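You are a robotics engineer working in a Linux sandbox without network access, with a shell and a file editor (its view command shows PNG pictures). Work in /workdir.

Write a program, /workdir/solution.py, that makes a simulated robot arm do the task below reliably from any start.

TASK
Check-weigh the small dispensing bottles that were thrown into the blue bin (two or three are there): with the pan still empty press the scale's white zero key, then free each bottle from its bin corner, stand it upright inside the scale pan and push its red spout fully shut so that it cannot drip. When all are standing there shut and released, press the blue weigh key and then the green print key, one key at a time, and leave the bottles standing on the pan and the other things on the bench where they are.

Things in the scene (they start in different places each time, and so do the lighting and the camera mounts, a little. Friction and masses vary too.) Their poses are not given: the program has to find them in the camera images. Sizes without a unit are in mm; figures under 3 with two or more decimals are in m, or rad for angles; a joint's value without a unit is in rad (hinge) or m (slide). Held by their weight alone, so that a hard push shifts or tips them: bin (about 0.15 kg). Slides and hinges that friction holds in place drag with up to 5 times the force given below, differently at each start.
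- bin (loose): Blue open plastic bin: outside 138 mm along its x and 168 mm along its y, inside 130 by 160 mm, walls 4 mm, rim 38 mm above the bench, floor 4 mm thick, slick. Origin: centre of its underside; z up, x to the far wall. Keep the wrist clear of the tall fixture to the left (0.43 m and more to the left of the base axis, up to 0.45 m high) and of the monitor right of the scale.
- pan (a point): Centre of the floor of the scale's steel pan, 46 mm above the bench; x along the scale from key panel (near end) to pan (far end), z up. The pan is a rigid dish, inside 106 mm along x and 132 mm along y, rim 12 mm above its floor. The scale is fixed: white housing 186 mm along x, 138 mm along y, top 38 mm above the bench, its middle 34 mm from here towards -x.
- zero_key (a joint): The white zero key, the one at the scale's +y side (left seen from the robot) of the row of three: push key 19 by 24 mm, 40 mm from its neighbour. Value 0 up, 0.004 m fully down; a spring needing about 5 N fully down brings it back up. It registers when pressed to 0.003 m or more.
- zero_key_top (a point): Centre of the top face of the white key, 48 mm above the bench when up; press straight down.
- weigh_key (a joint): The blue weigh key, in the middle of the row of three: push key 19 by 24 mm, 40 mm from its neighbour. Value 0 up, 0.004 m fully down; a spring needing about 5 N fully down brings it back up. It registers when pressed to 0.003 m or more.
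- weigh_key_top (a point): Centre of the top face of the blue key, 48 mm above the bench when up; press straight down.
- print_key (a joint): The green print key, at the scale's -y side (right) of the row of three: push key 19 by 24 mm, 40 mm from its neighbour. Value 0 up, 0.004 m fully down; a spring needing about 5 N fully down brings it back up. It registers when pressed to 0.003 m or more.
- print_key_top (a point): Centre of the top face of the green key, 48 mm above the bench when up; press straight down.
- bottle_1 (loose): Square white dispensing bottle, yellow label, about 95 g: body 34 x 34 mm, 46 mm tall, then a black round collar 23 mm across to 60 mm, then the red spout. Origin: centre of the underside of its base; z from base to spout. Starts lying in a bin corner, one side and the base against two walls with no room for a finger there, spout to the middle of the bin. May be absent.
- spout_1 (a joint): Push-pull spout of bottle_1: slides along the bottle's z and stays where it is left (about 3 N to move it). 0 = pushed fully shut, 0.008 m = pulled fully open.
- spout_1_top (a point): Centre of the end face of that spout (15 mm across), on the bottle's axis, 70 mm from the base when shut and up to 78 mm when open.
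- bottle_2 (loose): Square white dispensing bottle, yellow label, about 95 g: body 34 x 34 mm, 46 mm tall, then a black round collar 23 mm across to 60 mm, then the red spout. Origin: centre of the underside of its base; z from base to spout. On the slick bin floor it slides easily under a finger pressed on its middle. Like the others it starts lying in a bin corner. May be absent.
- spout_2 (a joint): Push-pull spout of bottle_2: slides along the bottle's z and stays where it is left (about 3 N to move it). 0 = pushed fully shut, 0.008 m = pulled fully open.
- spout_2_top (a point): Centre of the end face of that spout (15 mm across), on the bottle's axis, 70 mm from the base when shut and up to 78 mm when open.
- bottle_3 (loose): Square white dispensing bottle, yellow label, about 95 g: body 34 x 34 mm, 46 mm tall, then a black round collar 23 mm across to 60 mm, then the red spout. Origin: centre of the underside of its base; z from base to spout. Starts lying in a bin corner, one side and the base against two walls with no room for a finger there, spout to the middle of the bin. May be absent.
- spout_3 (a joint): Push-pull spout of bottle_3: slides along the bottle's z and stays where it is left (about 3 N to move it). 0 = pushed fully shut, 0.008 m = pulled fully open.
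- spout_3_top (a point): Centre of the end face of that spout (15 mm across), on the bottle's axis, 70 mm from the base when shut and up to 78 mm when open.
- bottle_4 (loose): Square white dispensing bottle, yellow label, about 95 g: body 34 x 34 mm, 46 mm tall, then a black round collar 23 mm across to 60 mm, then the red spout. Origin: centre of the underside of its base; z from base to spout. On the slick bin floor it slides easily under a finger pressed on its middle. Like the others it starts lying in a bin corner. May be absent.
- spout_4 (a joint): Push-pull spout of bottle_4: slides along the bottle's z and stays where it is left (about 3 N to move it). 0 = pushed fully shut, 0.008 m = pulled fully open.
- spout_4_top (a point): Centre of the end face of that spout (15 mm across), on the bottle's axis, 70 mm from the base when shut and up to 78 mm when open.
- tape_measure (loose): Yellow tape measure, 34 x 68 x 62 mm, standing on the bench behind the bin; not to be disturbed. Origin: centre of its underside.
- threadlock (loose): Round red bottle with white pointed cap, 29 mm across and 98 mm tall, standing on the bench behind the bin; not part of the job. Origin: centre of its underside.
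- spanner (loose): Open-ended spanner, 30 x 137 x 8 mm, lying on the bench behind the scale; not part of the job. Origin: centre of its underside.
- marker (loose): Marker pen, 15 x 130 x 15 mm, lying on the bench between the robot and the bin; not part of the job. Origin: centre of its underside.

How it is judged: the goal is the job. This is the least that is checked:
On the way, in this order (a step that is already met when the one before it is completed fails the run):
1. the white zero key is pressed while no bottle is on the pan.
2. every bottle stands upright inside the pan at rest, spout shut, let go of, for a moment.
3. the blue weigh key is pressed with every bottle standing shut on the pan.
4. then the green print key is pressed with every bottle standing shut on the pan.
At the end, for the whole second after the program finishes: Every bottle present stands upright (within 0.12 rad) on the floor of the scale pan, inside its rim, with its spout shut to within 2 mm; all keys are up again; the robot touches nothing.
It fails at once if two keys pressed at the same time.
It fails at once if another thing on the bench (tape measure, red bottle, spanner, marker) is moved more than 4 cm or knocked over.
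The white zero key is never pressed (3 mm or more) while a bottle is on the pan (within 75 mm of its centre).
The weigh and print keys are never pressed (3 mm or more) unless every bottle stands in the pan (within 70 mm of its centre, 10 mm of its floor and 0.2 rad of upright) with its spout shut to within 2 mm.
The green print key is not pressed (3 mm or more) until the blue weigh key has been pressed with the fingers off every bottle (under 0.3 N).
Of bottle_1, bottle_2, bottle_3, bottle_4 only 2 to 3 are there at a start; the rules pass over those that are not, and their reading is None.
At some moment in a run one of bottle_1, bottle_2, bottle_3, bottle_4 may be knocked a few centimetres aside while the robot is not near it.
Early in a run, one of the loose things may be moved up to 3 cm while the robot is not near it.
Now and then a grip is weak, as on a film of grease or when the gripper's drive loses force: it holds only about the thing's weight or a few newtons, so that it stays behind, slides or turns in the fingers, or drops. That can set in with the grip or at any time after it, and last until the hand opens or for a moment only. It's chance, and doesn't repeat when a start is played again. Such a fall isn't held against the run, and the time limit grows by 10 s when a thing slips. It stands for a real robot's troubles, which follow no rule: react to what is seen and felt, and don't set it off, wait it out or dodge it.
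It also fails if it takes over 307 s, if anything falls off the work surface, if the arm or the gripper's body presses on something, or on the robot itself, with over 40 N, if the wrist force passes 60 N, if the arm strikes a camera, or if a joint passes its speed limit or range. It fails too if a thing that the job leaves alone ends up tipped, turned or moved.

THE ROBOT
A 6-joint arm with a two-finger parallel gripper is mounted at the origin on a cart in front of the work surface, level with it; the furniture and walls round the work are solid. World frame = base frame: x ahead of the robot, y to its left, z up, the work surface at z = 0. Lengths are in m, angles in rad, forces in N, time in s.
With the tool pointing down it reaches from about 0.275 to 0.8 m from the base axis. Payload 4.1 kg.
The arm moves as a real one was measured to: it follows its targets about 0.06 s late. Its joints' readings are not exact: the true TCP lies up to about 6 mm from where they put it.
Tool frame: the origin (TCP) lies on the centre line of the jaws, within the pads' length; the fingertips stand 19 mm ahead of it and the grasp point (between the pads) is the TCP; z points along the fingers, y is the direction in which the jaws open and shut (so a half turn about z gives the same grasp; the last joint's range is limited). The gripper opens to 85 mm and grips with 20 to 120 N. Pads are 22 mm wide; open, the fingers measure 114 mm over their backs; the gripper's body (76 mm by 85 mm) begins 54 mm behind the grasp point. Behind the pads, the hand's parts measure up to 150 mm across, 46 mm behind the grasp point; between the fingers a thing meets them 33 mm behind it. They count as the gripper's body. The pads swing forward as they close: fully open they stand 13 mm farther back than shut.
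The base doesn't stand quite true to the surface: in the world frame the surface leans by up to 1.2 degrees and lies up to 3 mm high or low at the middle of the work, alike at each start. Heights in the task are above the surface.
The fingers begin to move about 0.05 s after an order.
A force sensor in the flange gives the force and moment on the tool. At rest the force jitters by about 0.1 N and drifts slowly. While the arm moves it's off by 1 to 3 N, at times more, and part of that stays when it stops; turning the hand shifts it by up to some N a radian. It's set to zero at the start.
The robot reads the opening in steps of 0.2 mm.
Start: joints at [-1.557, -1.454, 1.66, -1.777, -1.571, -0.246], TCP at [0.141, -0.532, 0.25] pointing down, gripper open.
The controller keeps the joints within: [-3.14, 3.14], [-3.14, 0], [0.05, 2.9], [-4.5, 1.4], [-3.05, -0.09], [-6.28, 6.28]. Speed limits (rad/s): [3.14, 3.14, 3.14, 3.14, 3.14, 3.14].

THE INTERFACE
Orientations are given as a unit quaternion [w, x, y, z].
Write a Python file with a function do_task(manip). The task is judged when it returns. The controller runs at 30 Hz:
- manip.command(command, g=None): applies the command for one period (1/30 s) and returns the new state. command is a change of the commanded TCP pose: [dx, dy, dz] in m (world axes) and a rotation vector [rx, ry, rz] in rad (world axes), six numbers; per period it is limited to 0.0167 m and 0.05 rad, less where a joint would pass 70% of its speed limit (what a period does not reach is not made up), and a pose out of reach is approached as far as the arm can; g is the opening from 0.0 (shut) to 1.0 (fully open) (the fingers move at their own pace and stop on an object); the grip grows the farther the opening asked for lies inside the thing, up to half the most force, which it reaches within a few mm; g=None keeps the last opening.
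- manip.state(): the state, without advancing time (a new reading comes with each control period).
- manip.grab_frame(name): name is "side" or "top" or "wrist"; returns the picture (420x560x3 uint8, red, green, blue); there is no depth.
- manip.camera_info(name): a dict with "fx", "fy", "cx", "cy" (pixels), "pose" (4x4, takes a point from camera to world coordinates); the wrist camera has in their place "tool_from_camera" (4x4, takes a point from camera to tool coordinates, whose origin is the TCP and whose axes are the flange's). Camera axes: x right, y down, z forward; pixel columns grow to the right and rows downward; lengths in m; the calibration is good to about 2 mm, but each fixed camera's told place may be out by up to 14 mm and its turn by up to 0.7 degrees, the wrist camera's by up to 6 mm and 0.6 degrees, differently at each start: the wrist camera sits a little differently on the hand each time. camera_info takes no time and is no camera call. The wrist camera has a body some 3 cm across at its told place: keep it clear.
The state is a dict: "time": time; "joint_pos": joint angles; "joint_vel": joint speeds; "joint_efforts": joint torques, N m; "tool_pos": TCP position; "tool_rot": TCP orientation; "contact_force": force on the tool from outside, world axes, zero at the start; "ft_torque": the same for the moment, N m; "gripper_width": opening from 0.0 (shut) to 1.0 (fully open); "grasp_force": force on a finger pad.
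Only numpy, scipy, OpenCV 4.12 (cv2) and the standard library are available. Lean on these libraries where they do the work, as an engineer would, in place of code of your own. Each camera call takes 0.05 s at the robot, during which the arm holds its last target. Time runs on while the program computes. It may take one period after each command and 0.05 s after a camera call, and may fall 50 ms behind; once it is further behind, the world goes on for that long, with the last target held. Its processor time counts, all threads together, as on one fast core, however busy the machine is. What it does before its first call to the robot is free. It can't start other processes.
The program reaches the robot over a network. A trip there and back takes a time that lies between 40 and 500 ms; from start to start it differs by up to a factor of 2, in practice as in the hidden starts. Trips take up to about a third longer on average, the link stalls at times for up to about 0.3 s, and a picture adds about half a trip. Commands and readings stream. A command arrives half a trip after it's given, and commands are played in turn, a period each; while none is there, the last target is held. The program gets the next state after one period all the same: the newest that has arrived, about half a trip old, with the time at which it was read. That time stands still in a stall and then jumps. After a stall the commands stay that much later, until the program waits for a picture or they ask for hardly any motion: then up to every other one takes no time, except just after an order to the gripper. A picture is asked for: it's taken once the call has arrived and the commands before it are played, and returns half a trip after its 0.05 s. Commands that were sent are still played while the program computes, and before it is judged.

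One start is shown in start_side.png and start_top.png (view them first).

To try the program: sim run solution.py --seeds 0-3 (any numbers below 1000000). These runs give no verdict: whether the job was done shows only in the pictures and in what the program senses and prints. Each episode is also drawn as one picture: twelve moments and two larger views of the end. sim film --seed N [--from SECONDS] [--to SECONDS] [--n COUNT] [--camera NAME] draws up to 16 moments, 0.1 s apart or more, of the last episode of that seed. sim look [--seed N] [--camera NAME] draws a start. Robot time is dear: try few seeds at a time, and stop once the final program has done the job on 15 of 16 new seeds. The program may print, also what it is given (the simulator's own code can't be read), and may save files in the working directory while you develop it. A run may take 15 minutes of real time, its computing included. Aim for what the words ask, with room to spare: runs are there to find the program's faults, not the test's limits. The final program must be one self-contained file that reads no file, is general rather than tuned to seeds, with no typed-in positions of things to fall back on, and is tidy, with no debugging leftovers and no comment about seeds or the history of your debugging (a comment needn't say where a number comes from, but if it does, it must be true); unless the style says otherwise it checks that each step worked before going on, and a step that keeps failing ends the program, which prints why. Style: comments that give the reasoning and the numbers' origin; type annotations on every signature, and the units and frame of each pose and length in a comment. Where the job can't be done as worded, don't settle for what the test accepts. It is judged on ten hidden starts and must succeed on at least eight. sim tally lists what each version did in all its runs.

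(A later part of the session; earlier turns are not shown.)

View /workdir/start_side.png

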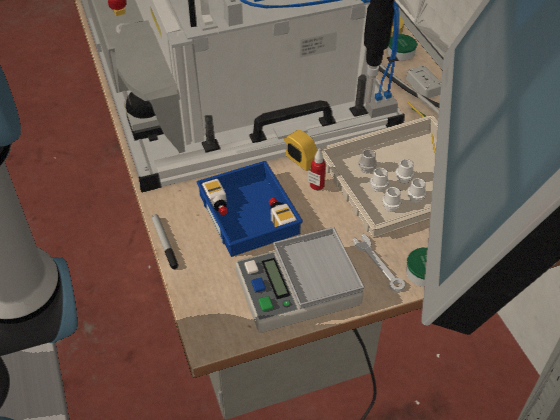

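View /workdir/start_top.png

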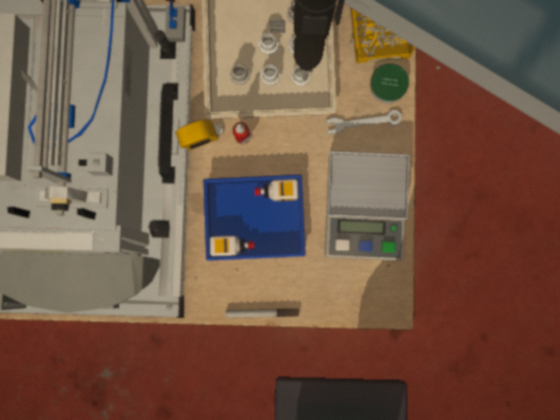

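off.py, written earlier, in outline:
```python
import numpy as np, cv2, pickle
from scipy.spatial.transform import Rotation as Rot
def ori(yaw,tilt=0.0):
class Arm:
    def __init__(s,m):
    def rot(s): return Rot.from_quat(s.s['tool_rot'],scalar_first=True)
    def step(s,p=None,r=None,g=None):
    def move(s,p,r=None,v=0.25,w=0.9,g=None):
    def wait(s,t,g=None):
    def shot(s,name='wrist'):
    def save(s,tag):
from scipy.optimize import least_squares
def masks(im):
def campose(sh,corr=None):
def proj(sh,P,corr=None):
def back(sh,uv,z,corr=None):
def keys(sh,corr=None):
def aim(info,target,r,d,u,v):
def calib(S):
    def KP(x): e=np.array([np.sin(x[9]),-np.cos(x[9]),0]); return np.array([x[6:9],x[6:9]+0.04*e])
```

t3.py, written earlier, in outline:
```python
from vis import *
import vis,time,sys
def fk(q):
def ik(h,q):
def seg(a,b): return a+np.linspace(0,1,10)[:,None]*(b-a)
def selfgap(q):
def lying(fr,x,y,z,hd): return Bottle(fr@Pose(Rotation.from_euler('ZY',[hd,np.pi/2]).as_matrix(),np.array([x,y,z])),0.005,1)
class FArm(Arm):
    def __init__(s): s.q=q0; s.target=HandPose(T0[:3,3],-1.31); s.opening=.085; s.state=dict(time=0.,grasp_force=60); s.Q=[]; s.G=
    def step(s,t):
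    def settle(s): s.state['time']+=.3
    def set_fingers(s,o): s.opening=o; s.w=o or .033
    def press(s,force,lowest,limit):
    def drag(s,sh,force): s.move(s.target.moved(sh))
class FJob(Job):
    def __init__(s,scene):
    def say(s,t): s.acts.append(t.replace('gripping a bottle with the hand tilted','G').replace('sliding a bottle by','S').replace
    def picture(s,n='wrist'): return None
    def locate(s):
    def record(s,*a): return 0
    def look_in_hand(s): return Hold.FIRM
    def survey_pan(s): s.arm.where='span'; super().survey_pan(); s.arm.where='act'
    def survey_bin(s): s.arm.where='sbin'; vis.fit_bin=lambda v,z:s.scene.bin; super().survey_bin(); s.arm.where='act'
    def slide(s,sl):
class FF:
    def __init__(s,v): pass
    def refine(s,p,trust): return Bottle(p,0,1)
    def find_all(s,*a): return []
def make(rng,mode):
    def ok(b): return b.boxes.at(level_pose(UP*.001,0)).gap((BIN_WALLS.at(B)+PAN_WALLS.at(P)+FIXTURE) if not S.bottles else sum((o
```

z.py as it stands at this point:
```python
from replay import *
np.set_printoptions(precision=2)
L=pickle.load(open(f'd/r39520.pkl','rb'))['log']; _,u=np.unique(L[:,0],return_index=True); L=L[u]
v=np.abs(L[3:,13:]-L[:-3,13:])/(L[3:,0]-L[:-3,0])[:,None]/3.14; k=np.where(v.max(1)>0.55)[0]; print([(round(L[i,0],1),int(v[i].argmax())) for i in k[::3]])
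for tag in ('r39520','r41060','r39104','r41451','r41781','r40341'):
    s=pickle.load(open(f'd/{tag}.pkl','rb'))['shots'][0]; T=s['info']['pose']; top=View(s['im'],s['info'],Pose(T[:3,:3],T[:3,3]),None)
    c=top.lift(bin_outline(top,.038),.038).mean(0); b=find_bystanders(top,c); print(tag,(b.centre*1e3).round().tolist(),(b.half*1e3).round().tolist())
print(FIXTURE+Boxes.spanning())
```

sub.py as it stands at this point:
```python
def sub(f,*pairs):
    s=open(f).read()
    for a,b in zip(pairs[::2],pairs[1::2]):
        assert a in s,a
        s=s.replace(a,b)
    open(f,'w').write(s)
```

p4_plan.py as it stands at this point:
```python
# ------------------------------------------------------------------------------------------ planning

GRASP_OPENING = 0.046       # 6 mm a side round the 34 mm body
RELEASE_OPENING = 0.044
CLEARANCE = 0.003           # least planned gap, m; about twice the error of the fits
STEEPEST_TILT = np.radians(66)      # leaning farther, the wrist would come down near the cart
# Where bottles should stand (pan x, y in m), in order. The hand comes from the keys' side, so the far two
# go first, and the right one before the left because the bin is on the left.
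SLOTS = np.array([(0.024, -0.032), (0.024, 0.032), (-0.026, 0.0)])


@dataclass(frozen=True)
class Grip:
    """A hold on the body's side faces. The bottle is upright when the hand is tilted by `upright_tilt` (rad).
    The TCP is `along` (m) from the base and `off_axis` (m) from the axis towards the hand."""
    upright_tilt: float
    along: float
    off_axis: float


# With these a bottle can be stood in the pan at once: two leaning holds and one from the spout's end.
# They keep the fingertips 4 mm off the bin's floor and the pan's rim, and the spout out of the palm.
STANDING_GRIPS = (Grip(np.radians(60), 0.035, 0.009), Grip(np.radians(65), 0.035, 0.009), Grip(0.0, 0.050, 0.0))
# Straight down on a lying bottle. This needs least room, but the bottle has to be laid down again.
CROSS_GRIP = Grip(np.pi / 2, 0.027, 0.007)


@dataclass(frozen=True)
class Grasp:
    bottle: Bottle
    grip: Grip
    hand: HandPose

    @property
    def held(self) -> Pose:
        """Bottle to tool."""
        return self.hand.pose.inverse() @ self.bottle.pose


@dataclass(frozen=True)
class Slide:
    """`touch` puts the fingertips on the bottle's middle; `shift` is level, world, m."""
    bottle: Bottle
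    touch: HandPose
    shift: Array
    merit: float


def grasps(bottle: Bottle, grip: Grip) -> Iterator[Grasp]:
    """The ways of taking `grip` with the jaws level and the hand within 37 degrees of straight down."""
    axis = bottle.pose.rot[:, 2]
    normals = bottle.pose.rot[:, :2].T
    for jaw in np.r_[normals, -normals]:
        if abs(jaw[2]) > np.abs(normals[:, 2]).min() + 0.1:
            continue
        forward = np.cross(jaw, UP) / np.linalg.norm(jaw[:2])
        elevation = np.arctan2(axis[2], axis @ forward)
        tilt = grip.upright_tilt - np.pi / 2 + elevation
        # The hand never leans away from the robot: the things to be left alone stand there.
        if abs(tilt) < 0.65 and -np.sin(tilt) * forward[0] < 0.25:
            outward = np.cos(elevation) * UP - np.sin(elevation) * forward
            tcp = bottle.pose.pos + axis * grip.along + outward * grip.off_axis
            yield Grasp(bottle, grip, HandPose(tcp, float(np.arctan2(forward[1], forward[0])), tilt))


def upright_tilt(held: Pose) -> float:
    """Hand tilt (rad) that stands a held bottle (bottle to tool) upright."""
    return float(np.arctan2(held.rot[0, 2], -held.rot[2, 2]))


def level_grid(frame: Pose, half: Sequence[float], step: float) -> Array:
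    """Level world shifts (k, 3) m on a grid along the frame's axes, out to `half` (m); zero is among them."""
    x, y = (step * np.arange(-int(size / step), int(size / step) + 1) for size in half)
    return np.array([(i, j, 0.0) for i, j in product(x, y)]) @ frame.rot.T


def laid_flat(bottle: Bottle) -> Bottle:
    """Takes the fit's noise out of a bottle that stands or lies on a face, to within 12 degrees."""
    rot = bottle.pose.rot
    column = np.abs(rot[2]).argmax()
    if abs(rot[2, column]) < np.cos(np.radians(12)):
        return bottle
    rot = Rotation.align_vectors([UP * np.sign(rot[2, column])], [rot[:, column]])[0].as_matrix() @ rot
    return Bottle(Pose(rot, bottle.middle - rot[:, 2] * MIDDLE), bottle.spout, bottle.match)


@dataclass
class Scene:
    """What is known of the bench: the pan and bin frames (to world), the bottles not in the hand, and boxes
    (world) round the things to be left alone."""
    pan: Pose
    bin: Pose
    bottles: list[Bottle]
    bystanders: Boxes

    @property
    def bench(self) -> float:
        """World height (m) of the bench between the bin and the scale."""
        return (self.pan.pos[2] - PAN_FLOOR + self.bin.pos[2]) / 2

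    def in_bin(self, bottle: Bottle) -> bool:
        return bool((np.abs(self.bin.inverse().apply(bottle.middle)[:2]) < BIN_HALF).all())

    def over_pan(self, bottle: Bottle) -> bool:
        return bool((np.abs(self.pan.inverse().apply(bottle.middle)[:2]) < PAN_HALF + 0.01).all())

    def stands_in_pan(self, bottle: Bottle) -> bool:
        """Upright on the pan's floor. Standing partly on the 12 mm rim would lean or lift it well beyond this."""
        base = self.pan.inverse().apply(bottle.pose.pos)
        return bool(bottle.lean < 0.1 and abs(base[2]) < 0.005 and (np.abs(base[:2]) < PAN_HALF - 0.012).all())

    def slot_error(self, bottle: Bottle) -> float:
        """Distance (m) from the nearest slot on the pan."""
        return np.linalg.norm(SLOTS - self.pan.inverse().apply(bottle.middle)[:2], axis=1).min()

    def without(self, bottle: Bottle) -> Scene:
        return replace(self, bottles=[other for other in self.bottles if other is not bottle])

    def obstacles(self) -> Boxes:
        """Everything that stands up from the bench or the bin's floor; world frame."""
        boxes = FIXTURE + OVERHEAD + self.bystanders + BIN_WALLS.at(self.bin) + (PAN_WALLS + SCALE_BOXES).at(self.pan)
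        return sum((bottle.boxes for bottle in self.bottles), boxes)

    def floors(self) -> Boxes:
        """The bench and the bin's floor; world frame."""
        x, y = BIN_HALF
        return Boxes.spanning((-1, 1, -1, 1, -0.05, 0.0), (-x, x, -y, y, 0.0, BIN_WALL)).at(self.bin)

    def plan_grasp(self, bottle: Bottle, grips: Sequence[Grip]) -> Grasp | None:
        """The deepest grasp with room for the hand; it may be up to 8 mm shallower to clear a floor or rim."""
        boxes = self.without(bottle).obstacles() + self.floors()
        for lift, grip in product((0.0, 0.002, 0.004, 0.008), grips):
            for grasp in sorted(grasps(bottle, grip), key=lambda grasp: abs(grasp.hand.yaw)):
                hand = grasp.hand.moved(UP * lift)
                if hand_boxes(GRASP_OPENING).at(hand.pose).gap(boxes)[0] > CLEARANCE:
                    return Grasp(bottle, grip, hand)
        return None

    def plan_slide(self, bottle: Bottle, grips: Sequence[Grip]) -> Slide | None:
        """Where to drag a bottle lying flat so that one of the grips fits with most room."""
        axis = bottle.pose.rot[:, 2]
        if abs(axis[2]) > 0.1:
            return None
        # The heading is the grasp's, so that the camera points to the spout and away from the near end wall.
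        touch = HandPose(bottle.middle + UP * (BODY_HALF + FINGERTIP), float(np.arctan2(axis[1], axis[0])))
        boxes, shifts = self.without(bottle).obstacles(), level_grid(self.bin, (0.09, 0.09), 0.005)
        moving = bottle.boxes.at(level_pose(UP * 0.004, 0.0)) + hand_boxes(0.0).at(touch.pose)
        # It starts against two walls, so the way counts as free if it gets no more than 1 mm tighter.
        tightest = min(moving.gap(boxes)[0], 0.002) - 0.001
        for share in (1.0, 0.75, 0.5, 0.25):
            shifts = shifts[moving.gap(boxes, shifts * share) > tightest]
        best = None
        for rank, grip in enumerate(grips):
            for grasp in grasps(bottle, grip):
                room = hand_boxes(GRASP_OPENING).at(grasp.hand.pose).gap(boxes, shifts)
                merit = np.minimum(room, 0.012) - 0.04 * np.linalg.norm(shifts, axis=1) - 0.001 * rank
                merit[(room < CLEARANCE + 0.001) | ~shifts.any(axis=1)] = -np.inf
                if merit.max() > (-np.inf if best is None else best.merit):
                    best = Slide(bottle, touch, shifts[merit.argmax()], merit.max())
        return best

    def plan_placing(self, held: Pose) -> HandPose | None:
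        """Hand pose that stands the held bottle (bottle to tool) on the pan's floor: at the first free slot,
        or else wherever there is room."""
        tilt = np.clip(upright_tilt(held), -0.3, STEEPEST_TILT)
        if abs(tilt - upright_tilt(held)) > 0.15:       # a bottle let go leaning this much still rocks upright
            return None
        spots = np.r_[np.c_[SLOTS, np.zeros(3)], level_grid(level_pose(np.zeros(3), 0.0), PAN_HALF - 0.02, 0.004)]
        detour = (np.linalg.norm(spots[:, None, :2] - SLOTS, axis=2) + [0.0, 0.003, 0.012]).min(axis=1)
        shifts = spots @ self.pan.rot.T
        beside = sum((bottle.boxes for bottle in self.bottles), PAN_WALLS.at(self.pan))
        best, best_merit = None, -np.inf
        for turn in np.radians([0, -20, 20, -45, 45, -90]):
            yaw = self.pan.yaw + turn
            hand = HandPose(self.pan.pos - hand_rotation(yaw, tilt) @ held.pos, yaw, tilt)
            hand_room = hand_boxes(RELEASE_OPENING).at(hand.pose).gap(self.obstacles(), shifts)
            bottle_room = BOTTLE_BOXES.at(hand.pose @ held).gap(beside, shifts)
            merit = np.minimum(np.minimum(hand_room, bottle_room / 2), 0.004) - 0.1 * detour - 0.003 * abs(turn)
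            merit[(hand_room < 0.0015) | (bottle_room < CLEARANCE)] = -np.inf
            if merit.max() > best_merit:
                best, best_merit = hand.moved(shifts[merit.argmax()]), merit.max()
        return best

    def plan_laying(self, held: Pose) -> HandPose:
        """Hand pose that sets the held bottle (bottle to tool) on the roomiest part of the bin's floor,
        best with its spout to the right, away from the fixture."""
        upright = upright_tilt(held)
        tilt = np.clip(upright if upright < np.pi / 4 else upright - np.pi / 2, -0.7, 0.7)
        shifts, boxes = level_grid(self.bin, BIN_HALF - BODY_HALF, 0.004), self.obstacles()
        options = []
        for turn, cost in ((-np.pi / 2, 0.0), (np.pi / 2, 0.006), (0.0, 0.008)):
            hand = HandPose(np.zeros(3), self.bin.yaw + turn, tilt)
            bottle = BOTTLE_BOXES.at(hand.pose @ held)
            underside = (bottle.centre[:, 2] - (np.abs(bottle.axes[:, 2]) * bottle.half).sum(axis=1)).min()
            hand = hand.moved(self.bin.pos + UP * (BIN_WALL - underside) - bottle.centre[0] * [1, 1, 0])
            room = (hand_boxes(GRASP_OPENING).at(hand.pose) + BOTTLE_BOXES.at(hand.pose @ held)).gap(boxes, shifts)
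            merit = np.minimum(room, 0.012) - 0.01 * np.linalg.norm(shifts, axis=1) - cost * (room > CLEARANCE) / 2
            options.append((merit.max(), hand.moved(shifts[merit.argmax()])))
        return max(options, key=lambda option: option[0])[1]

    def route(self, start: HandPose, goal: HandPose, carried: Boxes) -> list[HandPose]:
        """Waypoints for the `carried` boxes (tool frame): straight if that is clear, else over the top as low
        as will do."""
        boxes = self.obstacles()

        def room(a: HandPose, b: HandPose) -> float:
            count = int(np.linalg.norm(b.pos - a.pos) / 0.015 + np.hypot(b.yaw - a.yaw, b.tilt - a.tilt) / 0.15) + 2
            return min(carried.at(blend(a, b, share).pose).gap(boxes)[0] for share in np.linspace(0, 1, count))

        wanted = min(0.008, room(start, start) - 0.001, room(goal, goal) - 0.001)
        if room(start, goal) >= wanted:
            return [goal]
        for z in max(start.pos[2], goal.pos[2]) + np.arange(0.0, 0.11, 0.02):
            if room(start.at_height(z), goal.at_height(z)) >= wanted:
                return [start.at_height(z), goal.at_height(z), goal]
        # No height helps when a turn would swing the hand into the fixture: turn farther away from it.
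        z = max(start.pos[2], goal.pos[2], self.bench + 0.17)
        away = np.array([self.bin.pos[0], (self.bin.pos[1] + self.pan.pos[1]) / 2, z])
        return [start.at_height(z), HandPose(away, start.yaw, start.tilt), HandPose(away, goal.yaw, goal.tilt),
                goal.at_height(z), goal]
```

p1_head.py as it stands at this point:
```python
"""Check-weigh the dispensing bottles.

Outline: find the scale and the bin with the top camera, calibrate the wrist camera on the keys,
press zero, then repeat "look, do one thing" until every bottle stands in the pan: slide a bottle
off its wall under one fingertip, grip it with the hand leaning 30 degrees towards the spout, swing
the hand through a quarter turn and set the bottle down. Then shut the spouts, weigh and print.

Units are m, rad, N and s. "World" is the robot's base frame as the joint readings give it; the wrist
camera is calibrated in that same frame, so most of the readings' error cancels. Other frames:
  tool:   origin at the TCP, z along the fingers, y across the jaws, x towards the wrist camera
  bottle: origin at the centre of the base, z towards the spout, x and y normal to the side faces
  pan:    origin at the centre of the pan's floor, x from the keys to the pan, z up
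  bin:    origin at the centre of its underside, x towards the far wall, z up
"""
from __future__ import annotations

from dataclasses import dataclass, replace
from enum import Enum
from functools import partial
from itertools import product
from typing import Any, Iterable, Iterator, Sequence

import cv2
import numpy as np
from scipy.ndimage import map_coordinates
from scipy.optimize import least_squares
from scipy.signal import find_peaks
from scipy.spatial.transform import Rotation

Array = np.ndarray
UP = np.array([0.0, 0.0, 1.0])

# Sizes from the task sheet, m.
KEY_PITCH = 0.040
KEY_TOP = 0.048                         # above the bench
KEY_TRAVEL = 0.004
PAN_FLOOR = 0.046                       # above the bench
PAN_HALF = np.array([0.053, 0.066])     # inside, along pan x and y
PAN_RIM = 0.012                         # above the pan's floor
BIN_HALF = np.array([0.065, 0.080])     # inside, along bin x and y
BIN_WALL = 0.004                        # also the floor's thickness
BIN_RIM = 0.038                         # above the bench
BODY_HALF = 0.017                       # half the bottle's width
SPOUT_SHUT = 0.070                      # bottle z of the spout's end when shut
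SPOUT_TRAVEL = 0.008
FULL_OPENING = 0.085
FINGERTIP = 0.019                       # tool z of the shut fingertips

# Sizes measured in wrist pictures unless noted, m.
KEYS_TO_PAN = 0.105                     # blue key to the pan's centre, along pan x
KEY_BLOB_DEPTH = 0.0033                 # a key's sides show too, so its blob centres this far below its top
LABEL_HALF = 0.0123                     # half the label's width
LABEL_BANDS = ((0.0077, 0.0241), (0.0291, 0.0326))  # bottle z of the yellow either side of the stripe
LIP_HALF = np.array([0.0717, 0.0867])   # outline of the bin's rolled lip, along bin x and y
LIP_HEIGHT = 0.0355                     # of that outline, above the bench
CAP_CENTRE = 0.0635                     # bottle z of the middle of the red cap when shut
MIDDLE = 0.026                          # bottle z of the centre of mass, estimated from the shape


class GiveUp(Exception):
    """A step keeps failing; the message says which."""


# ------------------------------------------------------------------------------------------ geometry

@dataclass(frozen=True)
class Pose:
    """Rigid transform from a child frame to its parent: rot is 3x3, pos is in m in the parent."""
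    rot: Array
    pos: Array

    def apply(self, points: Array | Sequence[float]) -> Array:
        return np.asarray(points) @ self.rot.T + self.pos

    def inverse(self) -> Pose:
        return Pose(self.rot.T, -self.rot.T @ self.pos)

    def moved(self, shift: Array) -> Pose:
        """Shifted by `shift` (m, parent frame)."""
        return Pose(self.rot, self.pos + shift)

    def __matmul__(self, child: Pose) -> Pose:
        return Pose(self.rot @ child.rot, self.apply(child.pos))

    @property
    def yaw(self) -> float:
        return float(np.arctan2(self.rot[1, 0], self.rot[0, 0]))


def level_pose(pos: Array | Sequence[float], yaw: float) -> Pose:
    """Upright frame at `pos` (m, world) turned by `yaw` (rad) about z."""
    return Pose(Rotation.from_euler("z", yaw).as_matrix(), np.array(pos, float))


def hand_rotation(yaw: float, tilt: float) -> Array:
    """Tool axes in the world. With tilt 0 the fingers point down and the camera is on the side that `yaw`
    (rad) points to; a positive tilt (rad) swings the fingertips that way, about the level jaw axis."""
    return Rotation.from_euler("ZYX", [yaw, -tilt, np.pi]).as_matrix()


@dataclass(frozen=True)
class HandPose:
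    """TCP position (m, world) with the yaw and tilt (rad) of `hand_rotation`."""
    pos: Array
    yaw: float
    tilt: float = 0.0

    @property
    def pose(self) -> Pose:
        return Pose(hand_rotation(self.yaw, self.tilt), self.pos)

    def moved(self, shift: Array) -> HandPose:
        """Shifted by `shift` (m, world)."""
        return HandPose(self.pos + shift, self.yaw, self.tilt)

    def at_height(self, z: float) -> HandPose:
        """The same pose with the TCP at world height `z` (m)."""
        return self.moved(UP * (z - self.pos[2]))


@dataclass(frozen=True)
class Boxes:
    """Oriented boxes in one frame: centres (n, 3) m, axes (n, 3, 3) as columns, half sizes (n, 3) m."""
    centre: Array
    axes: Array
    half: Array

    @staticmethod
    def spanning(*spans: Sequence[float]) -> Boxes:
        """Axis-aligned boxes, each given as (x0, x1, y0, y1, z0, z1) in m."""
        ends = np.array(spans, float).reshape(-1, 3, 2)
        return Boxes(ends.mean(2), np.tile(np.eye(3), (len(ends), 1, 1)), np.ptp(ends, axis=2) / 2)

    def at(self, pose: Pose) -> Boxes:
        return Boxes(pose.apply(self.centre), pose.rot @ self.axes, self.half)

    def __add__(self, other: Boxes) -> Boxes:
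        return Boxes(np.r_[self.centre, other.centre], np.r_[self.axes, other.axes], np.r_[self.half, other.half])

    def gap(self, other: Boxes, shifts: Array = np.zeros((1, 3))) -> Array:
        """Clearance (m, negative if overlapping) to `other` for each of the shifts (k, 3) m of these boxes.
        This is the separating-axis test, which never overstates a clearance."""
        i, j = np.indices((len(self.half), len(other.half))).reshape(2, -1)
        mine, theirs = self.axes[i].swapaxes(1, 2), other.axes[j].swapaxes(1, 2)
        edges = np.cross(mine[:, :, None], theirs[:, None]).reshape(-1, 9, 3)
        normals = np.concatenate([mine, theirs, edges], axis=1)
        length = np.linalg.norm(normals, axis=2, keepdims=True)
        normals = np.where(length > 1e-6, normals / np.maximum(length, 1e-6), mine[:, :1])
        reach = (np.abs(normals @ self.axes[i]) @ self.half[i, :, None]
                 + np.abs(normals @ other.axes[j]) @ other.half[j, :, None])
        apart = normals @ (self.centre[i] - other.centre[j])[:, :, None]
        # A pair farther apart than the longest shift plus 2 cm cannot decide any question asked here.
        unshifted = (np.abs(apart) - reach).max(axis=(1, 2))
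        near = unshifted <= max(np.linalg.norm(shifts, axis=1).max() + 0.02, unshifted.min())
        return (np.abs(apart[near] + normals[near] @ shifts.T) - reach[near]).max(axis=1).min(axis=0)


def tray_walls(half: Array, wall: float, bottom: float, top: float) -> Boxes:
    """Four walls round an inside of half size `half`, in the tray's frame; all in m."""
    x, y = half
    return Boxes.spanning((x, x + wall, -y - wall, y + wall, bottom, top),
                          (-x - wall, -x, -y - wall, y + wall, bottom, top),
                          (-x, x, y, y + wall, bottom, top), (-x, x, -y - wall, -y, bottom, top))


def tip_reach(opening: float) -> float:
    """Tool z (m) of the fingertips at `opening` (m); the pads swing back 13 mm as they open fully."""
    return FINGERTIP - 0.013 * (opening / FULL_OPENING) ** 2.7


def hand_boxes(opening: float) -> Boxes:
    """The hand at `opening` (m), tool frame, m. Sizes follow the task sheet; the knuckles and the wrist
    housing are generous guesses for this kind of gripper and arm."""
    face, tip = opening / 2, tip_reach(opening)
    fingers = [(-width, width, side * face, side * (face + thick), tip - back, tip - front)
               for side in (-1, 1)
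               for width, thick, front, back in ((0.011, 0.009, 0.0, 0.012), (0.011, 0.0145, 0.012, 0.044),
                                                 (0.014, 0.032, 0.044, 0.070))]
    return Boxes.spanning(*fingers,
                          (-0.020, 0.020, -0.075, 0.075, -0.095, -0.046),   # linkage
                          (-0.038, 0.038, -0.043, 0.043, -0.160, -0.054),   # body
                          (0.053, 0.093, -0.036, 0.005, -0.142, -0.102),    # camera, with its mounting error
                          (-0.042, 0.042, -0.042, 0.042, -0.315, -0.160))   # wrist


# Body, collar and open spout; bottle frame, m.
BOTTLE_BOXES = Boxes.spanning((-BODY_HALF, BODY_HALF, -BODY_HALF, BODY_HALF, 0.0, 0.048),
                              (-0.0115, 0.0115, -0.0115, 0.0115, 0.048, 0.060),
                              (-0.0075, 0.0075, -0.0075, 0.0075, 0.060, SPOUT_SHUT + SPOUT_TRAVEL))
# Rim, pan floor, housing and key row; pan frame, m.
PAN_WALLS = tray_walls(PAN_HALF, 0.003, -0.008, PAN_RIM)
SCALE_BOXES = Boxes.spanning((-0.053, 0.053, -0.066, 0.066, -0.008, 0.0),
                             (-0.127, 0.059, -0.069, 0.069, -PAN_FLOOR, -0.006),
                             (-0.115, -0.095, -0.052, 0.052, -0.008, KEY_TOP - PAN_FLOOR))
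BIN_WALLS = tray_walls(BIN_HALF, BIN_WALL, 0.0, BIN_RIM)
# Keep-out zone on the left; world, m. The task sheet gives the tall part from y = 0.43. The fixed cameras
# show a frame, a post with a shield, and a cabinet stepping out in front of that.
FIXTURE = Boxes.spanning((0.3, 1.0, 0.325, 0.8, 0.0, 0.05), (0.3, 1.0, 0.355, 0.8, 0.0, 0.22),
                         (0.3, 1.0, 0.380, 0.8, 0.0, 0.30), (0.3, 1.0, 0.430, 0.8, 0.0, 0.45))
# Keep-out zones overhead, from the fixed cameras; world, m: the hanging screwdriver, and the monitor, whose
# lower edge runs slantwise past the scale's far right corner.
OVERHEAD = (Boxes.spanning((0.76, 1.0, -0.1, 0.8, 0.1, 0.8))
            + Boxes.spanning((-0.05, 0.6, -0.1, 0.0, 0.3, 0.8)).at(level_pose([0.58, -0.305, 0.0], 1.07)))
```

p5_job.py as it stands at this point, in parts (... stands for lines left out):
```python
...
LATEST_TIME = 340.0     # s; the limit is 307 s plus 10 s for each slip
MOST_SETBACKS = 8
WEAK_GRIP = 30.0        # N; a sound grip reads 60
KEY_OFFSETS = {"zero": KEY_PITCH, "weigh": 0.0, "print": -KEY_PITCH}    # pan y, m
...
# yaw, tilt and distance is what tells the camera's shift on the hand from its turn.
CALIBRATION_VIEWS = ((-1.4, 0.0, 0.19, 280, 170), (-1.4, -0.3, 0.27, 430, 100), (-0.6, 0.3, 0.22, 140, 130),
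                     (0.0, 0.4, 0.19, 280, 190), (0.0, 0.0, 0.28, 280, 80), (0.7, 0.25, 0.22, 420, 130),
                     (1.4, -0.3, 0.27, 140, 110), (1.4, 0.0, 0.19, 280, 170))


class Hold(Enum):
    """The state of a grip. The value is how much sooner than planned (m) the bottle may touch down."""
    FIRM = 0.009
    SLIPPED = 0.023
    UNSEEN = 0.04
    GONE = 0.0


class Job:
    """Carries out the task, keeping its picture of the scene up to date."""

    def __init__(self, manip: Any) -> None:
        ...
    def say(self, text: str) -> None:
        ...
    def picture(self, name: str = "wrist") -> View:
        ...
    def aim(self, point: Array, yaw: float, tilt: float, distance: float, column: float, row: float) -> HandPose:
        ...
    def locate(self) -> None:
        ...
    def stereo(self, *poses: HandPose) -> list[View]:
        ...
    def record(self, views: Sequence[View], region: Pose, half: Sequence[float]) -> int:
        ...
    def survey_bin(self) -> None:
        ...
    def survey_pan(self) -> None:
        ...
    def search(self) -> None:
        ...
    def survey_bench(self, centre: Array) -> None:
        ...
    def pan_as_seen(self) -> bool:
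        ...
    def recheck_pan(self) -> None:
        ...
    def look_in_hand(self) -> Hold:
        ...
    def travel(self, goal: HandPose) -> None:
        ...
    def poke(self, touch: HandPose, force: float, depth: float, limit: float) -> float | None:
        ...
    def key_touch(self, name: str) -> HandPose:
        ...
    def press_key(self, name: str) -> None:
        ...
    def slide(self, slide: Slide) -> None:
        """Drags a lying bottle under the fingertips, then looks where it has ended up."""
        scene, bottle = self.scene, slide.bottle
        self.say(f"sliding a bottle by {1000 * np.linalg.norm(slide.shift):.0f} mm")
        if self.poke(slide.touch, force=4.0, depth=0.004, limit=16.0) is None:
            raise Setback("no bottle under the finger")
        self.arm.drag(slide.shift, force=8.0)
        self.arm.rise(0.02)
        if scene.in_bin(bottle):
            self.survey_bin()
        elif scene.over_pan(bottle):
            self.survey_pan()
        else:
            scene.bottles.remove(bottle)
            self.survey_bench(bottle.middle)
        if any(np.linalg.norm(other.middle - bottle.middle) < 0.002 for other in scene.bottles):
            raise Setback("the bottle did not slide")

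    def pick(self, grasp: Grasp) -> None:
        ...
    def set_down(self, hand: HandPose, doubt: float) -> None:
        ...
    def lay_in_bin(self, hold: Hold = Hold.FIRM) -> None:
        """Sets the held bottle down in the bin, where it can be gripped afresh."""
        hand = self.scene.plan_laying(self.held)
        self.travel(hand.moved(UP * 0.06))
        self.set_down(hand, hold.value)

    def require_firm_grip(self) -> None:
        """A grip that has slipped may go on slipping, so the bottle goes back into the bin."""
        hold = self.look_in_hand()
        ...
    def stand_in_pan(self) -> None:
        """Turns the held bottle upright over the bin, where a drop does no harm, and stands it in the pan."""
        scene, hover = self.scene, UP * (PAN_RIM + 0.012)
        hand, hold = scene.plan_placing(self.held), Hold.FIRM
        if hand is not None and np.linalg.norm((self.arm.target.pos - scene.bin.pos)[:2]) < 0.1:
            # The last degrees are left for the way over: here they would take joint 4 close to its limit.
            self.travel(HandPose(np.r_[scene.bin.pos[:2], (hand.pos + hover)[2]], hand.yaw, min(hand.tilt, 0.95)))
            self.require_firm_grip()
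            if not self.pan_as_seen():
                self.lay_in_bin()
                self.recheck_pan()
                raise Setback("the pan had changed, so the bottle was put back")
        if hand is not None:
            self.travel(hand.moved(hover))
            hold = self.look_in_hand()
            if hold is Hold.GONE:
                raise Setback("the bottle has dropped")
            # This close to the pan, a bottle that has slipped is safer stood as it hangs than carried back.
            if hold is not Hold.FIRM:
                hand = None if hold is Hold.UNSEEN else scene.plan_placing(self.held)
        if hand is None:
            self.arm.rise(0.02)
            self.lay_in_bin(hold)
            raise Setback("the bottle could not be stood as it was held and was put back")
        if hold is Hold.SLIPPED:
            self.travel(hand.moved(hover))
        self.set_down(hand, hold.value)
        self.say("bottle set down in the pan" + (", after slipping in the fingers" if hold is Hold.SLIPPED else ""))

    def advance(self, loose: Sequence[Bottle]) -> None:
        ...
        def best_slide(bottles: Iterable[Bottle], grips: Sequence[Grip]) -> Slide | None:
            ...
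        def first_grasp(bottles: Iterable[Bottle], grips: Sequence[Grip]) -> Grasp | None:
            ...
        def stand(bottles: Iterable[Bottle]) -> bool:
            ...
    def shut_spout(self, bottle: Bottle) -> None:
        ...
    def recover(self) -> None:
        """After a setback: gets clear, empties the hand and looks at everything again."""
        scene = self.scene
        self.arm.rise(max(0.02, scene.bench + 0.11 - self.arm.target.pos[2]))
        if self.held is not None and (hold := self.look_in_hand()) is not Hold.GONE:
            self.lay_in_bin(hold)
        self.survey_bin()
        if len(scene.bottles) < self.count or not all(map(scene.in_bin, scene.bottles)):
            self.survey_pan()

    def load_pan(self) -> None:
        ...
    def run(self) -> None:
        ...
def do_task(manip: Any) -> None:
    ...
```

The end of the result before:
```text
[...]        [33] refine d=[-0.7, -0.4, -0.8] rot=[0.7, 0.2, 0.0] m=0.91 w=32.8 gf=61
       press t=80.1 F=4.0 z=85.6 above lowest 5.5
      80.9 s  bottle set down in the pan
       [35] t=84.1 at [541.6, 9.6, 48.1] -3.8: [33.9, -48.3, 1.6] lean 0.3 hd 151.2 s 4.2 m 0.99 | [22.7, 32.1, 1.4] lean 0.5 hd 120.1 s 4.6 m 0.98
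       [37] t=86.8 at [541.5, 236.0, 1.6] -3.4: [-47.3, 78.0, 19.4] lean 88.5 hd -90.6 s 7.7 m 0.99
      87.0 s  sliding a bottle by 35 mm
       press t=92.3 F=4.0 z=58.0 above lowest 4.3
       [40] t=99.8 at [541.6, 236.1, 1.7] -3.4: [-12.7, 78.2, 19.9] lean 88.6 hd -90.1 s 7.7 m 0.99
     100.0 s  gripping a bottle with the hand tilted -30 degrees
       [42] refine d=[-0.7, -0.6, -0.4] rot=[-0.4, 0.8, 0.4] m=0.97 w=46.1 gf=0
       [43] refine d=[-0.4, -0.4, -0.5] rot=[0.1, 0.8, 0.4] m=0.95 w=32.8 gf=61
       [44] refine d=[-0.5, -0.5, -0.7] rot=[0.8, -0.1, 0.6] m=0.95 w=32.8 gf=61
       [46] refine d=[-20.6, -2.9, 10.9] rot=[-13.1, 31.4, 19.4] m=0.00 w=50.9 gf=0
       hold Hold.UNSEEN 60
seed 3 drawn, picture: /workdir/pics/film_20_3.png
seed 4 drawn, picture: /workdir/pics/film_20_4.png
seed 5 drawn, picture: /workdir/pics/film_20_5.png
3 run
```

```bash
cd /workdir; sim film --seed 3 --from 84 --to 95.7 --n 8; sim film --seed 5 --from 110.5 --to 113.7 --n 8
```

View /workdir/pics/film_20_3.png

View /workdir/pics/film_20_5.png

```text
picture: /workdir/pics/part_0_3.png
picture: /workdir/pics/part_1_5.png
```

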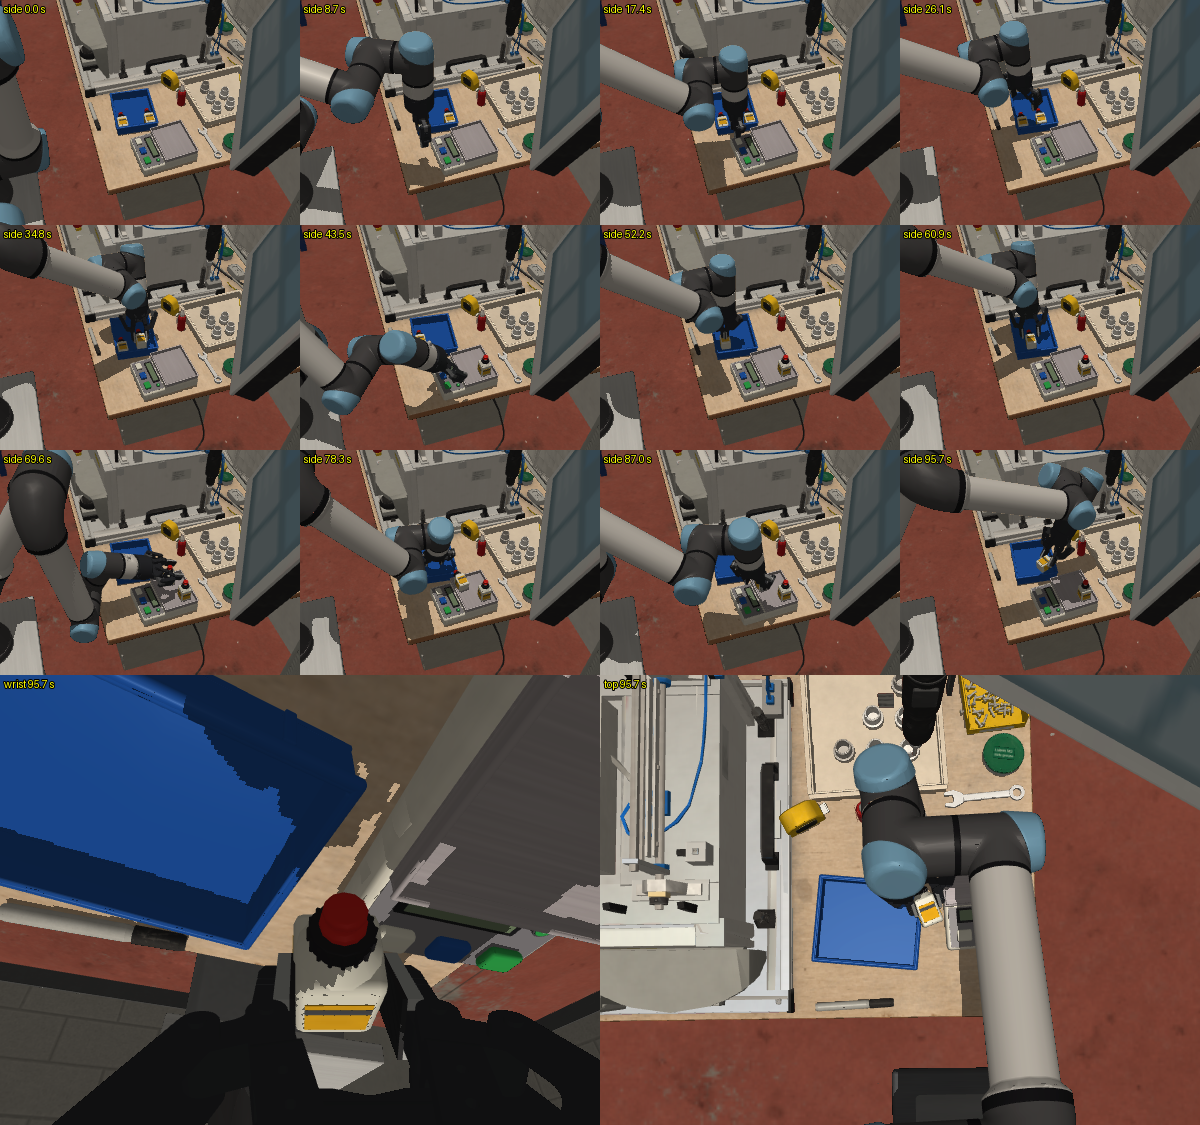

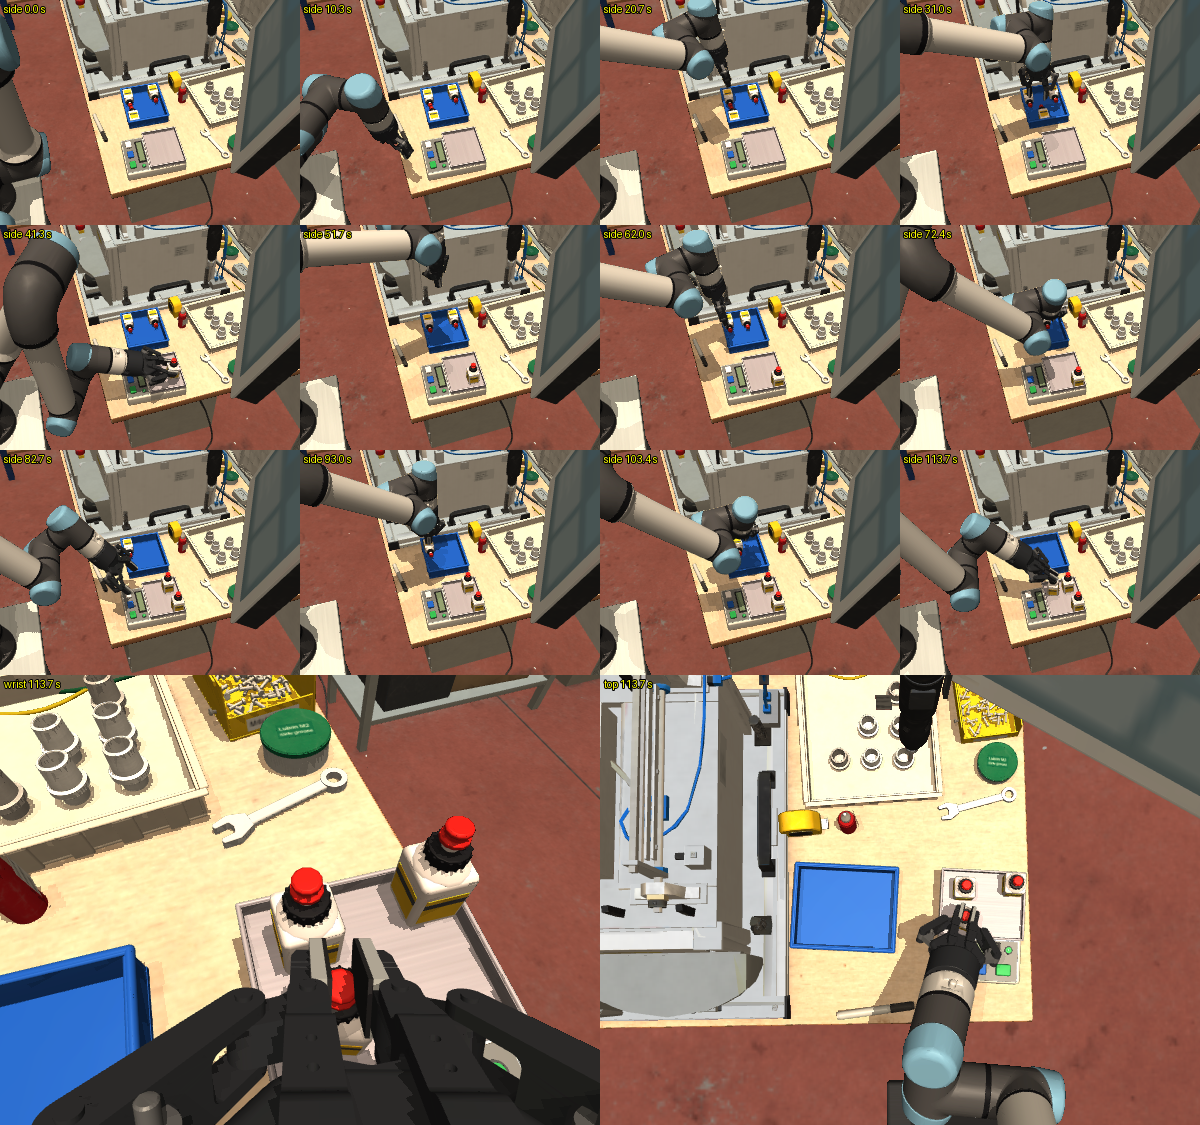

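```bash
cd /workdir; cat > z.py <<'E'
from off import *
for t,pts in (('c40341',[((295,58),(383,112)),((296,30),(385,62))]),('p39104',[((290,70),(393,105))])):
  S=pickle.load(open(f'd/{t}.pkl','rb'))['shots']
  for a,b in pts:
    r=least_squares(lambda P:np.r_[proj(S[0],P)-a,proj(S[1],P)-b],[.5,.3,.05]); print(np.round(r.x,3),round(r.cost,1))
L=pickle.load(open('d/r41781.pkl','rb'))
import t3
print(L['log'][-1,0],t3.fk(L['log'][-1,13:])[4][:3,3],t3.fk(L['log'][-1,13:])[5][:3,2])
E
python3 z.py
python3 - <<'E'
from sub import sub
s=open('p4_plan.py').read()
a=s.index("def laid_flat"); b=s.index("@dataclass\nclass Scene")
s=s[:a]+'''def laid_flat(bottle: Bottle) -> Bottle:
    """Takes the fit's noise out of a bottle that stands or lies on a face: up to 5 degrees in the direction
    of its axis and 12 degrees in all, since the roll is fitted less well."""
    rot = bottle.pose.rot
    column = np.abs(rot[2]).argmax()
    if min(bottle.lean, abs(bottle.lean - np.pi / 2)) > np.radians(5) or abs(rot[2, column]) < np.cos(np.radians(12)):
        return bottle
    rot = Rotation.align_vectors([UP * np.sign(rot[2, column])], [rot[:, column]])[0].as_matrix() @ rot
    return replace(bottle, pose=Pose(rot, bottle.middle - rot[:, 2] * MIDDLE))


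'''+s[b:]
a=s.index("    def route(")
s=s[:a]+'''    def route(self, start: HandPose, goal: HandPose, carried: Boxes) -> list[HandPose]:
        """Waypoints for the `carried` boxes (tool frame): straight if that is clear, else over the top as low
        as will do, if need be with the hand pointing down while it turns."""
        boxes = self.obstacles()

        def room(path: Sequence[HandPose]) -> float:
            poses = [blend(a, b, share) for a, b in pairwise(path) for share in np.linspace(0, 1, 2 + int(
                np.linalg.norm(b.pos - a.pos) / 0.015 + np.hypot(b.yaw - a.yaw, b.tilt - a.tilt) / 0.15))]
            if any(pose.lean_away > MOST_LEAN_AWAY + 0.1 for pose in poses):
                return -np.inf
            return min(carried.at(pose.pose).gap(boxes)[0] for pose in poses)

        wanted = min(0.008, room([start, start]) - 0.001, room([goal, goal]) - 0.001)
        if room([start, goal]) >= wanted:
            return [goal]
        middle = (start.pos + goal.pos) / 2
        for z in max(start.pos[2], goal.pos[2]) + np.arange(0.0, 0.11, 0.02):
            first, last = start.at_height(z), goal.at_height(z)
            pointing_down = [HandPose(middle, end.yaw).at_height(z) for end in (start, goal)]
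            for path in ([first, last], [first, *pointing_down, last]):
                if room(path) >= wanted:
                    return [*path, goal]
        raise Setback("no clear way for the hand")


'''
open('p4_plan.py','w').write(s)
sub('p4_plan.py',"if abs(axis[2]) > 0.1:","if abs(axis[2]) > 0.15:",
"""        # The hand never leans away from the robot: the things to be left alone stand there.
        if abs(tilt) < 0.65 and -np.sin(tilt) * forward[0] < 0.25:
            outward = np.cos(elevation) * UP - np.sin(elevation) * forward
            tcp = bottle.pose.pos + axis * grip.along + outward * grip.off_axis
            yield Grasp(bottle, grip, HandPose(tcp, float(np.arctan2(forward[1], forward[0])), tilt))
""","""        outward = np.cos(elevation) * UP - np.sin(elevation) * forward
        hand = HandPose(bottle.pose.pos + axis * grip.along + outward * grip.off_axis,
                        float(np.arctan2(forward[1], forward[0])), tilt)
        if abs(tilt) < 0.65 and hand.lean_away < MOST_LEAN_AWAY:
            yield Grasp(bottle, grip, hand)
""","# Where bottles should stand","MOST_LEAN_AWAY = 0.2        # beyond the work the bench is crowded, up to the wrist's height\n# Where bottles should stand",
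"""            hand = HandPose(np.zeros(3), self.bin.yaw + turn, tilt)
""","""            hand = HandPose(np.zeros(3), self.bin.yaw + turn, tilt)
            if hand.lean_away > MOST_LEAN_AWAY:
                continue
""")
sub('p1_head.py',"import product","import pairwise, product","""    def moved(self, shift: Array) -> HandPose:""","""    @property
    def lean_away(self) -> float:
        \"\"\"How far the wrist is beyond the TCP along world x, as a share of its distance from it.\"\"\"
        return -np.sin(self.tilt) * np.cos(self.yaw)

    def moved(self, shift: Array) -> HandPose:""")
sub('p5_job.py',"""        hand = self.scene.plan_laying(self.held)
        self.travel(hand.moved(UP * 0.06))
""","""        hand = self.scene.plan_laying(self.held)
        if hold is Hold.UNSEEN:     # it may hang far lower than thought, so cross over high
            self.climb()
            self.travel(hand.at_height(self.arm.target.pos[2]))
        else:
            self.travel(hand.moved(UP * 0.06))
""","    def poke(","""    def climb(self) -> None:
        \"\"\"Straight up until the fingers clear a bottle standing on the pan, wherever one may have landed.\"\"\"
        self.arm.rise(max(0.01, self.scene.bench + 0.16 - self.arm.target.pos[2]))

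    def poke(""",
"""        self.arm.rise(max(0.02, scene.bench + 0.11 - self.arm.target.pos[2]))
""","""        self.climb()
""",
"""            self.arm.rise(0.02)
            self.lay_in_bin(hold)
            raise Setback("the bottle could not be stood as it was held and was put back")
""","""            raise Setback("the bottle cannot be stood as it is held")
""","""        self.set_down(hand, hold.value)
        self.say("bottle set""","""        self.set_down(hand, hover[2])
        self.say("bottle set""",
"    SLIPPED = 0.023","    SLIPPED = 0.025","    UNSEEN = 0.04","    UNSEEN = 0.05","how much sooner than planned (m) the bottle may touch down","how much sooner than planned (m) the bottle may touch the bin")
E
```

```text
[0.744 0.126 0.286] 22.6
[0.745 0.127 0.383] 112.8
[0.726 0.13  0.28 ] 2.6
95.6667 [0.66 0.17 0.34] [-0.49 -0.22 -0.84]
```

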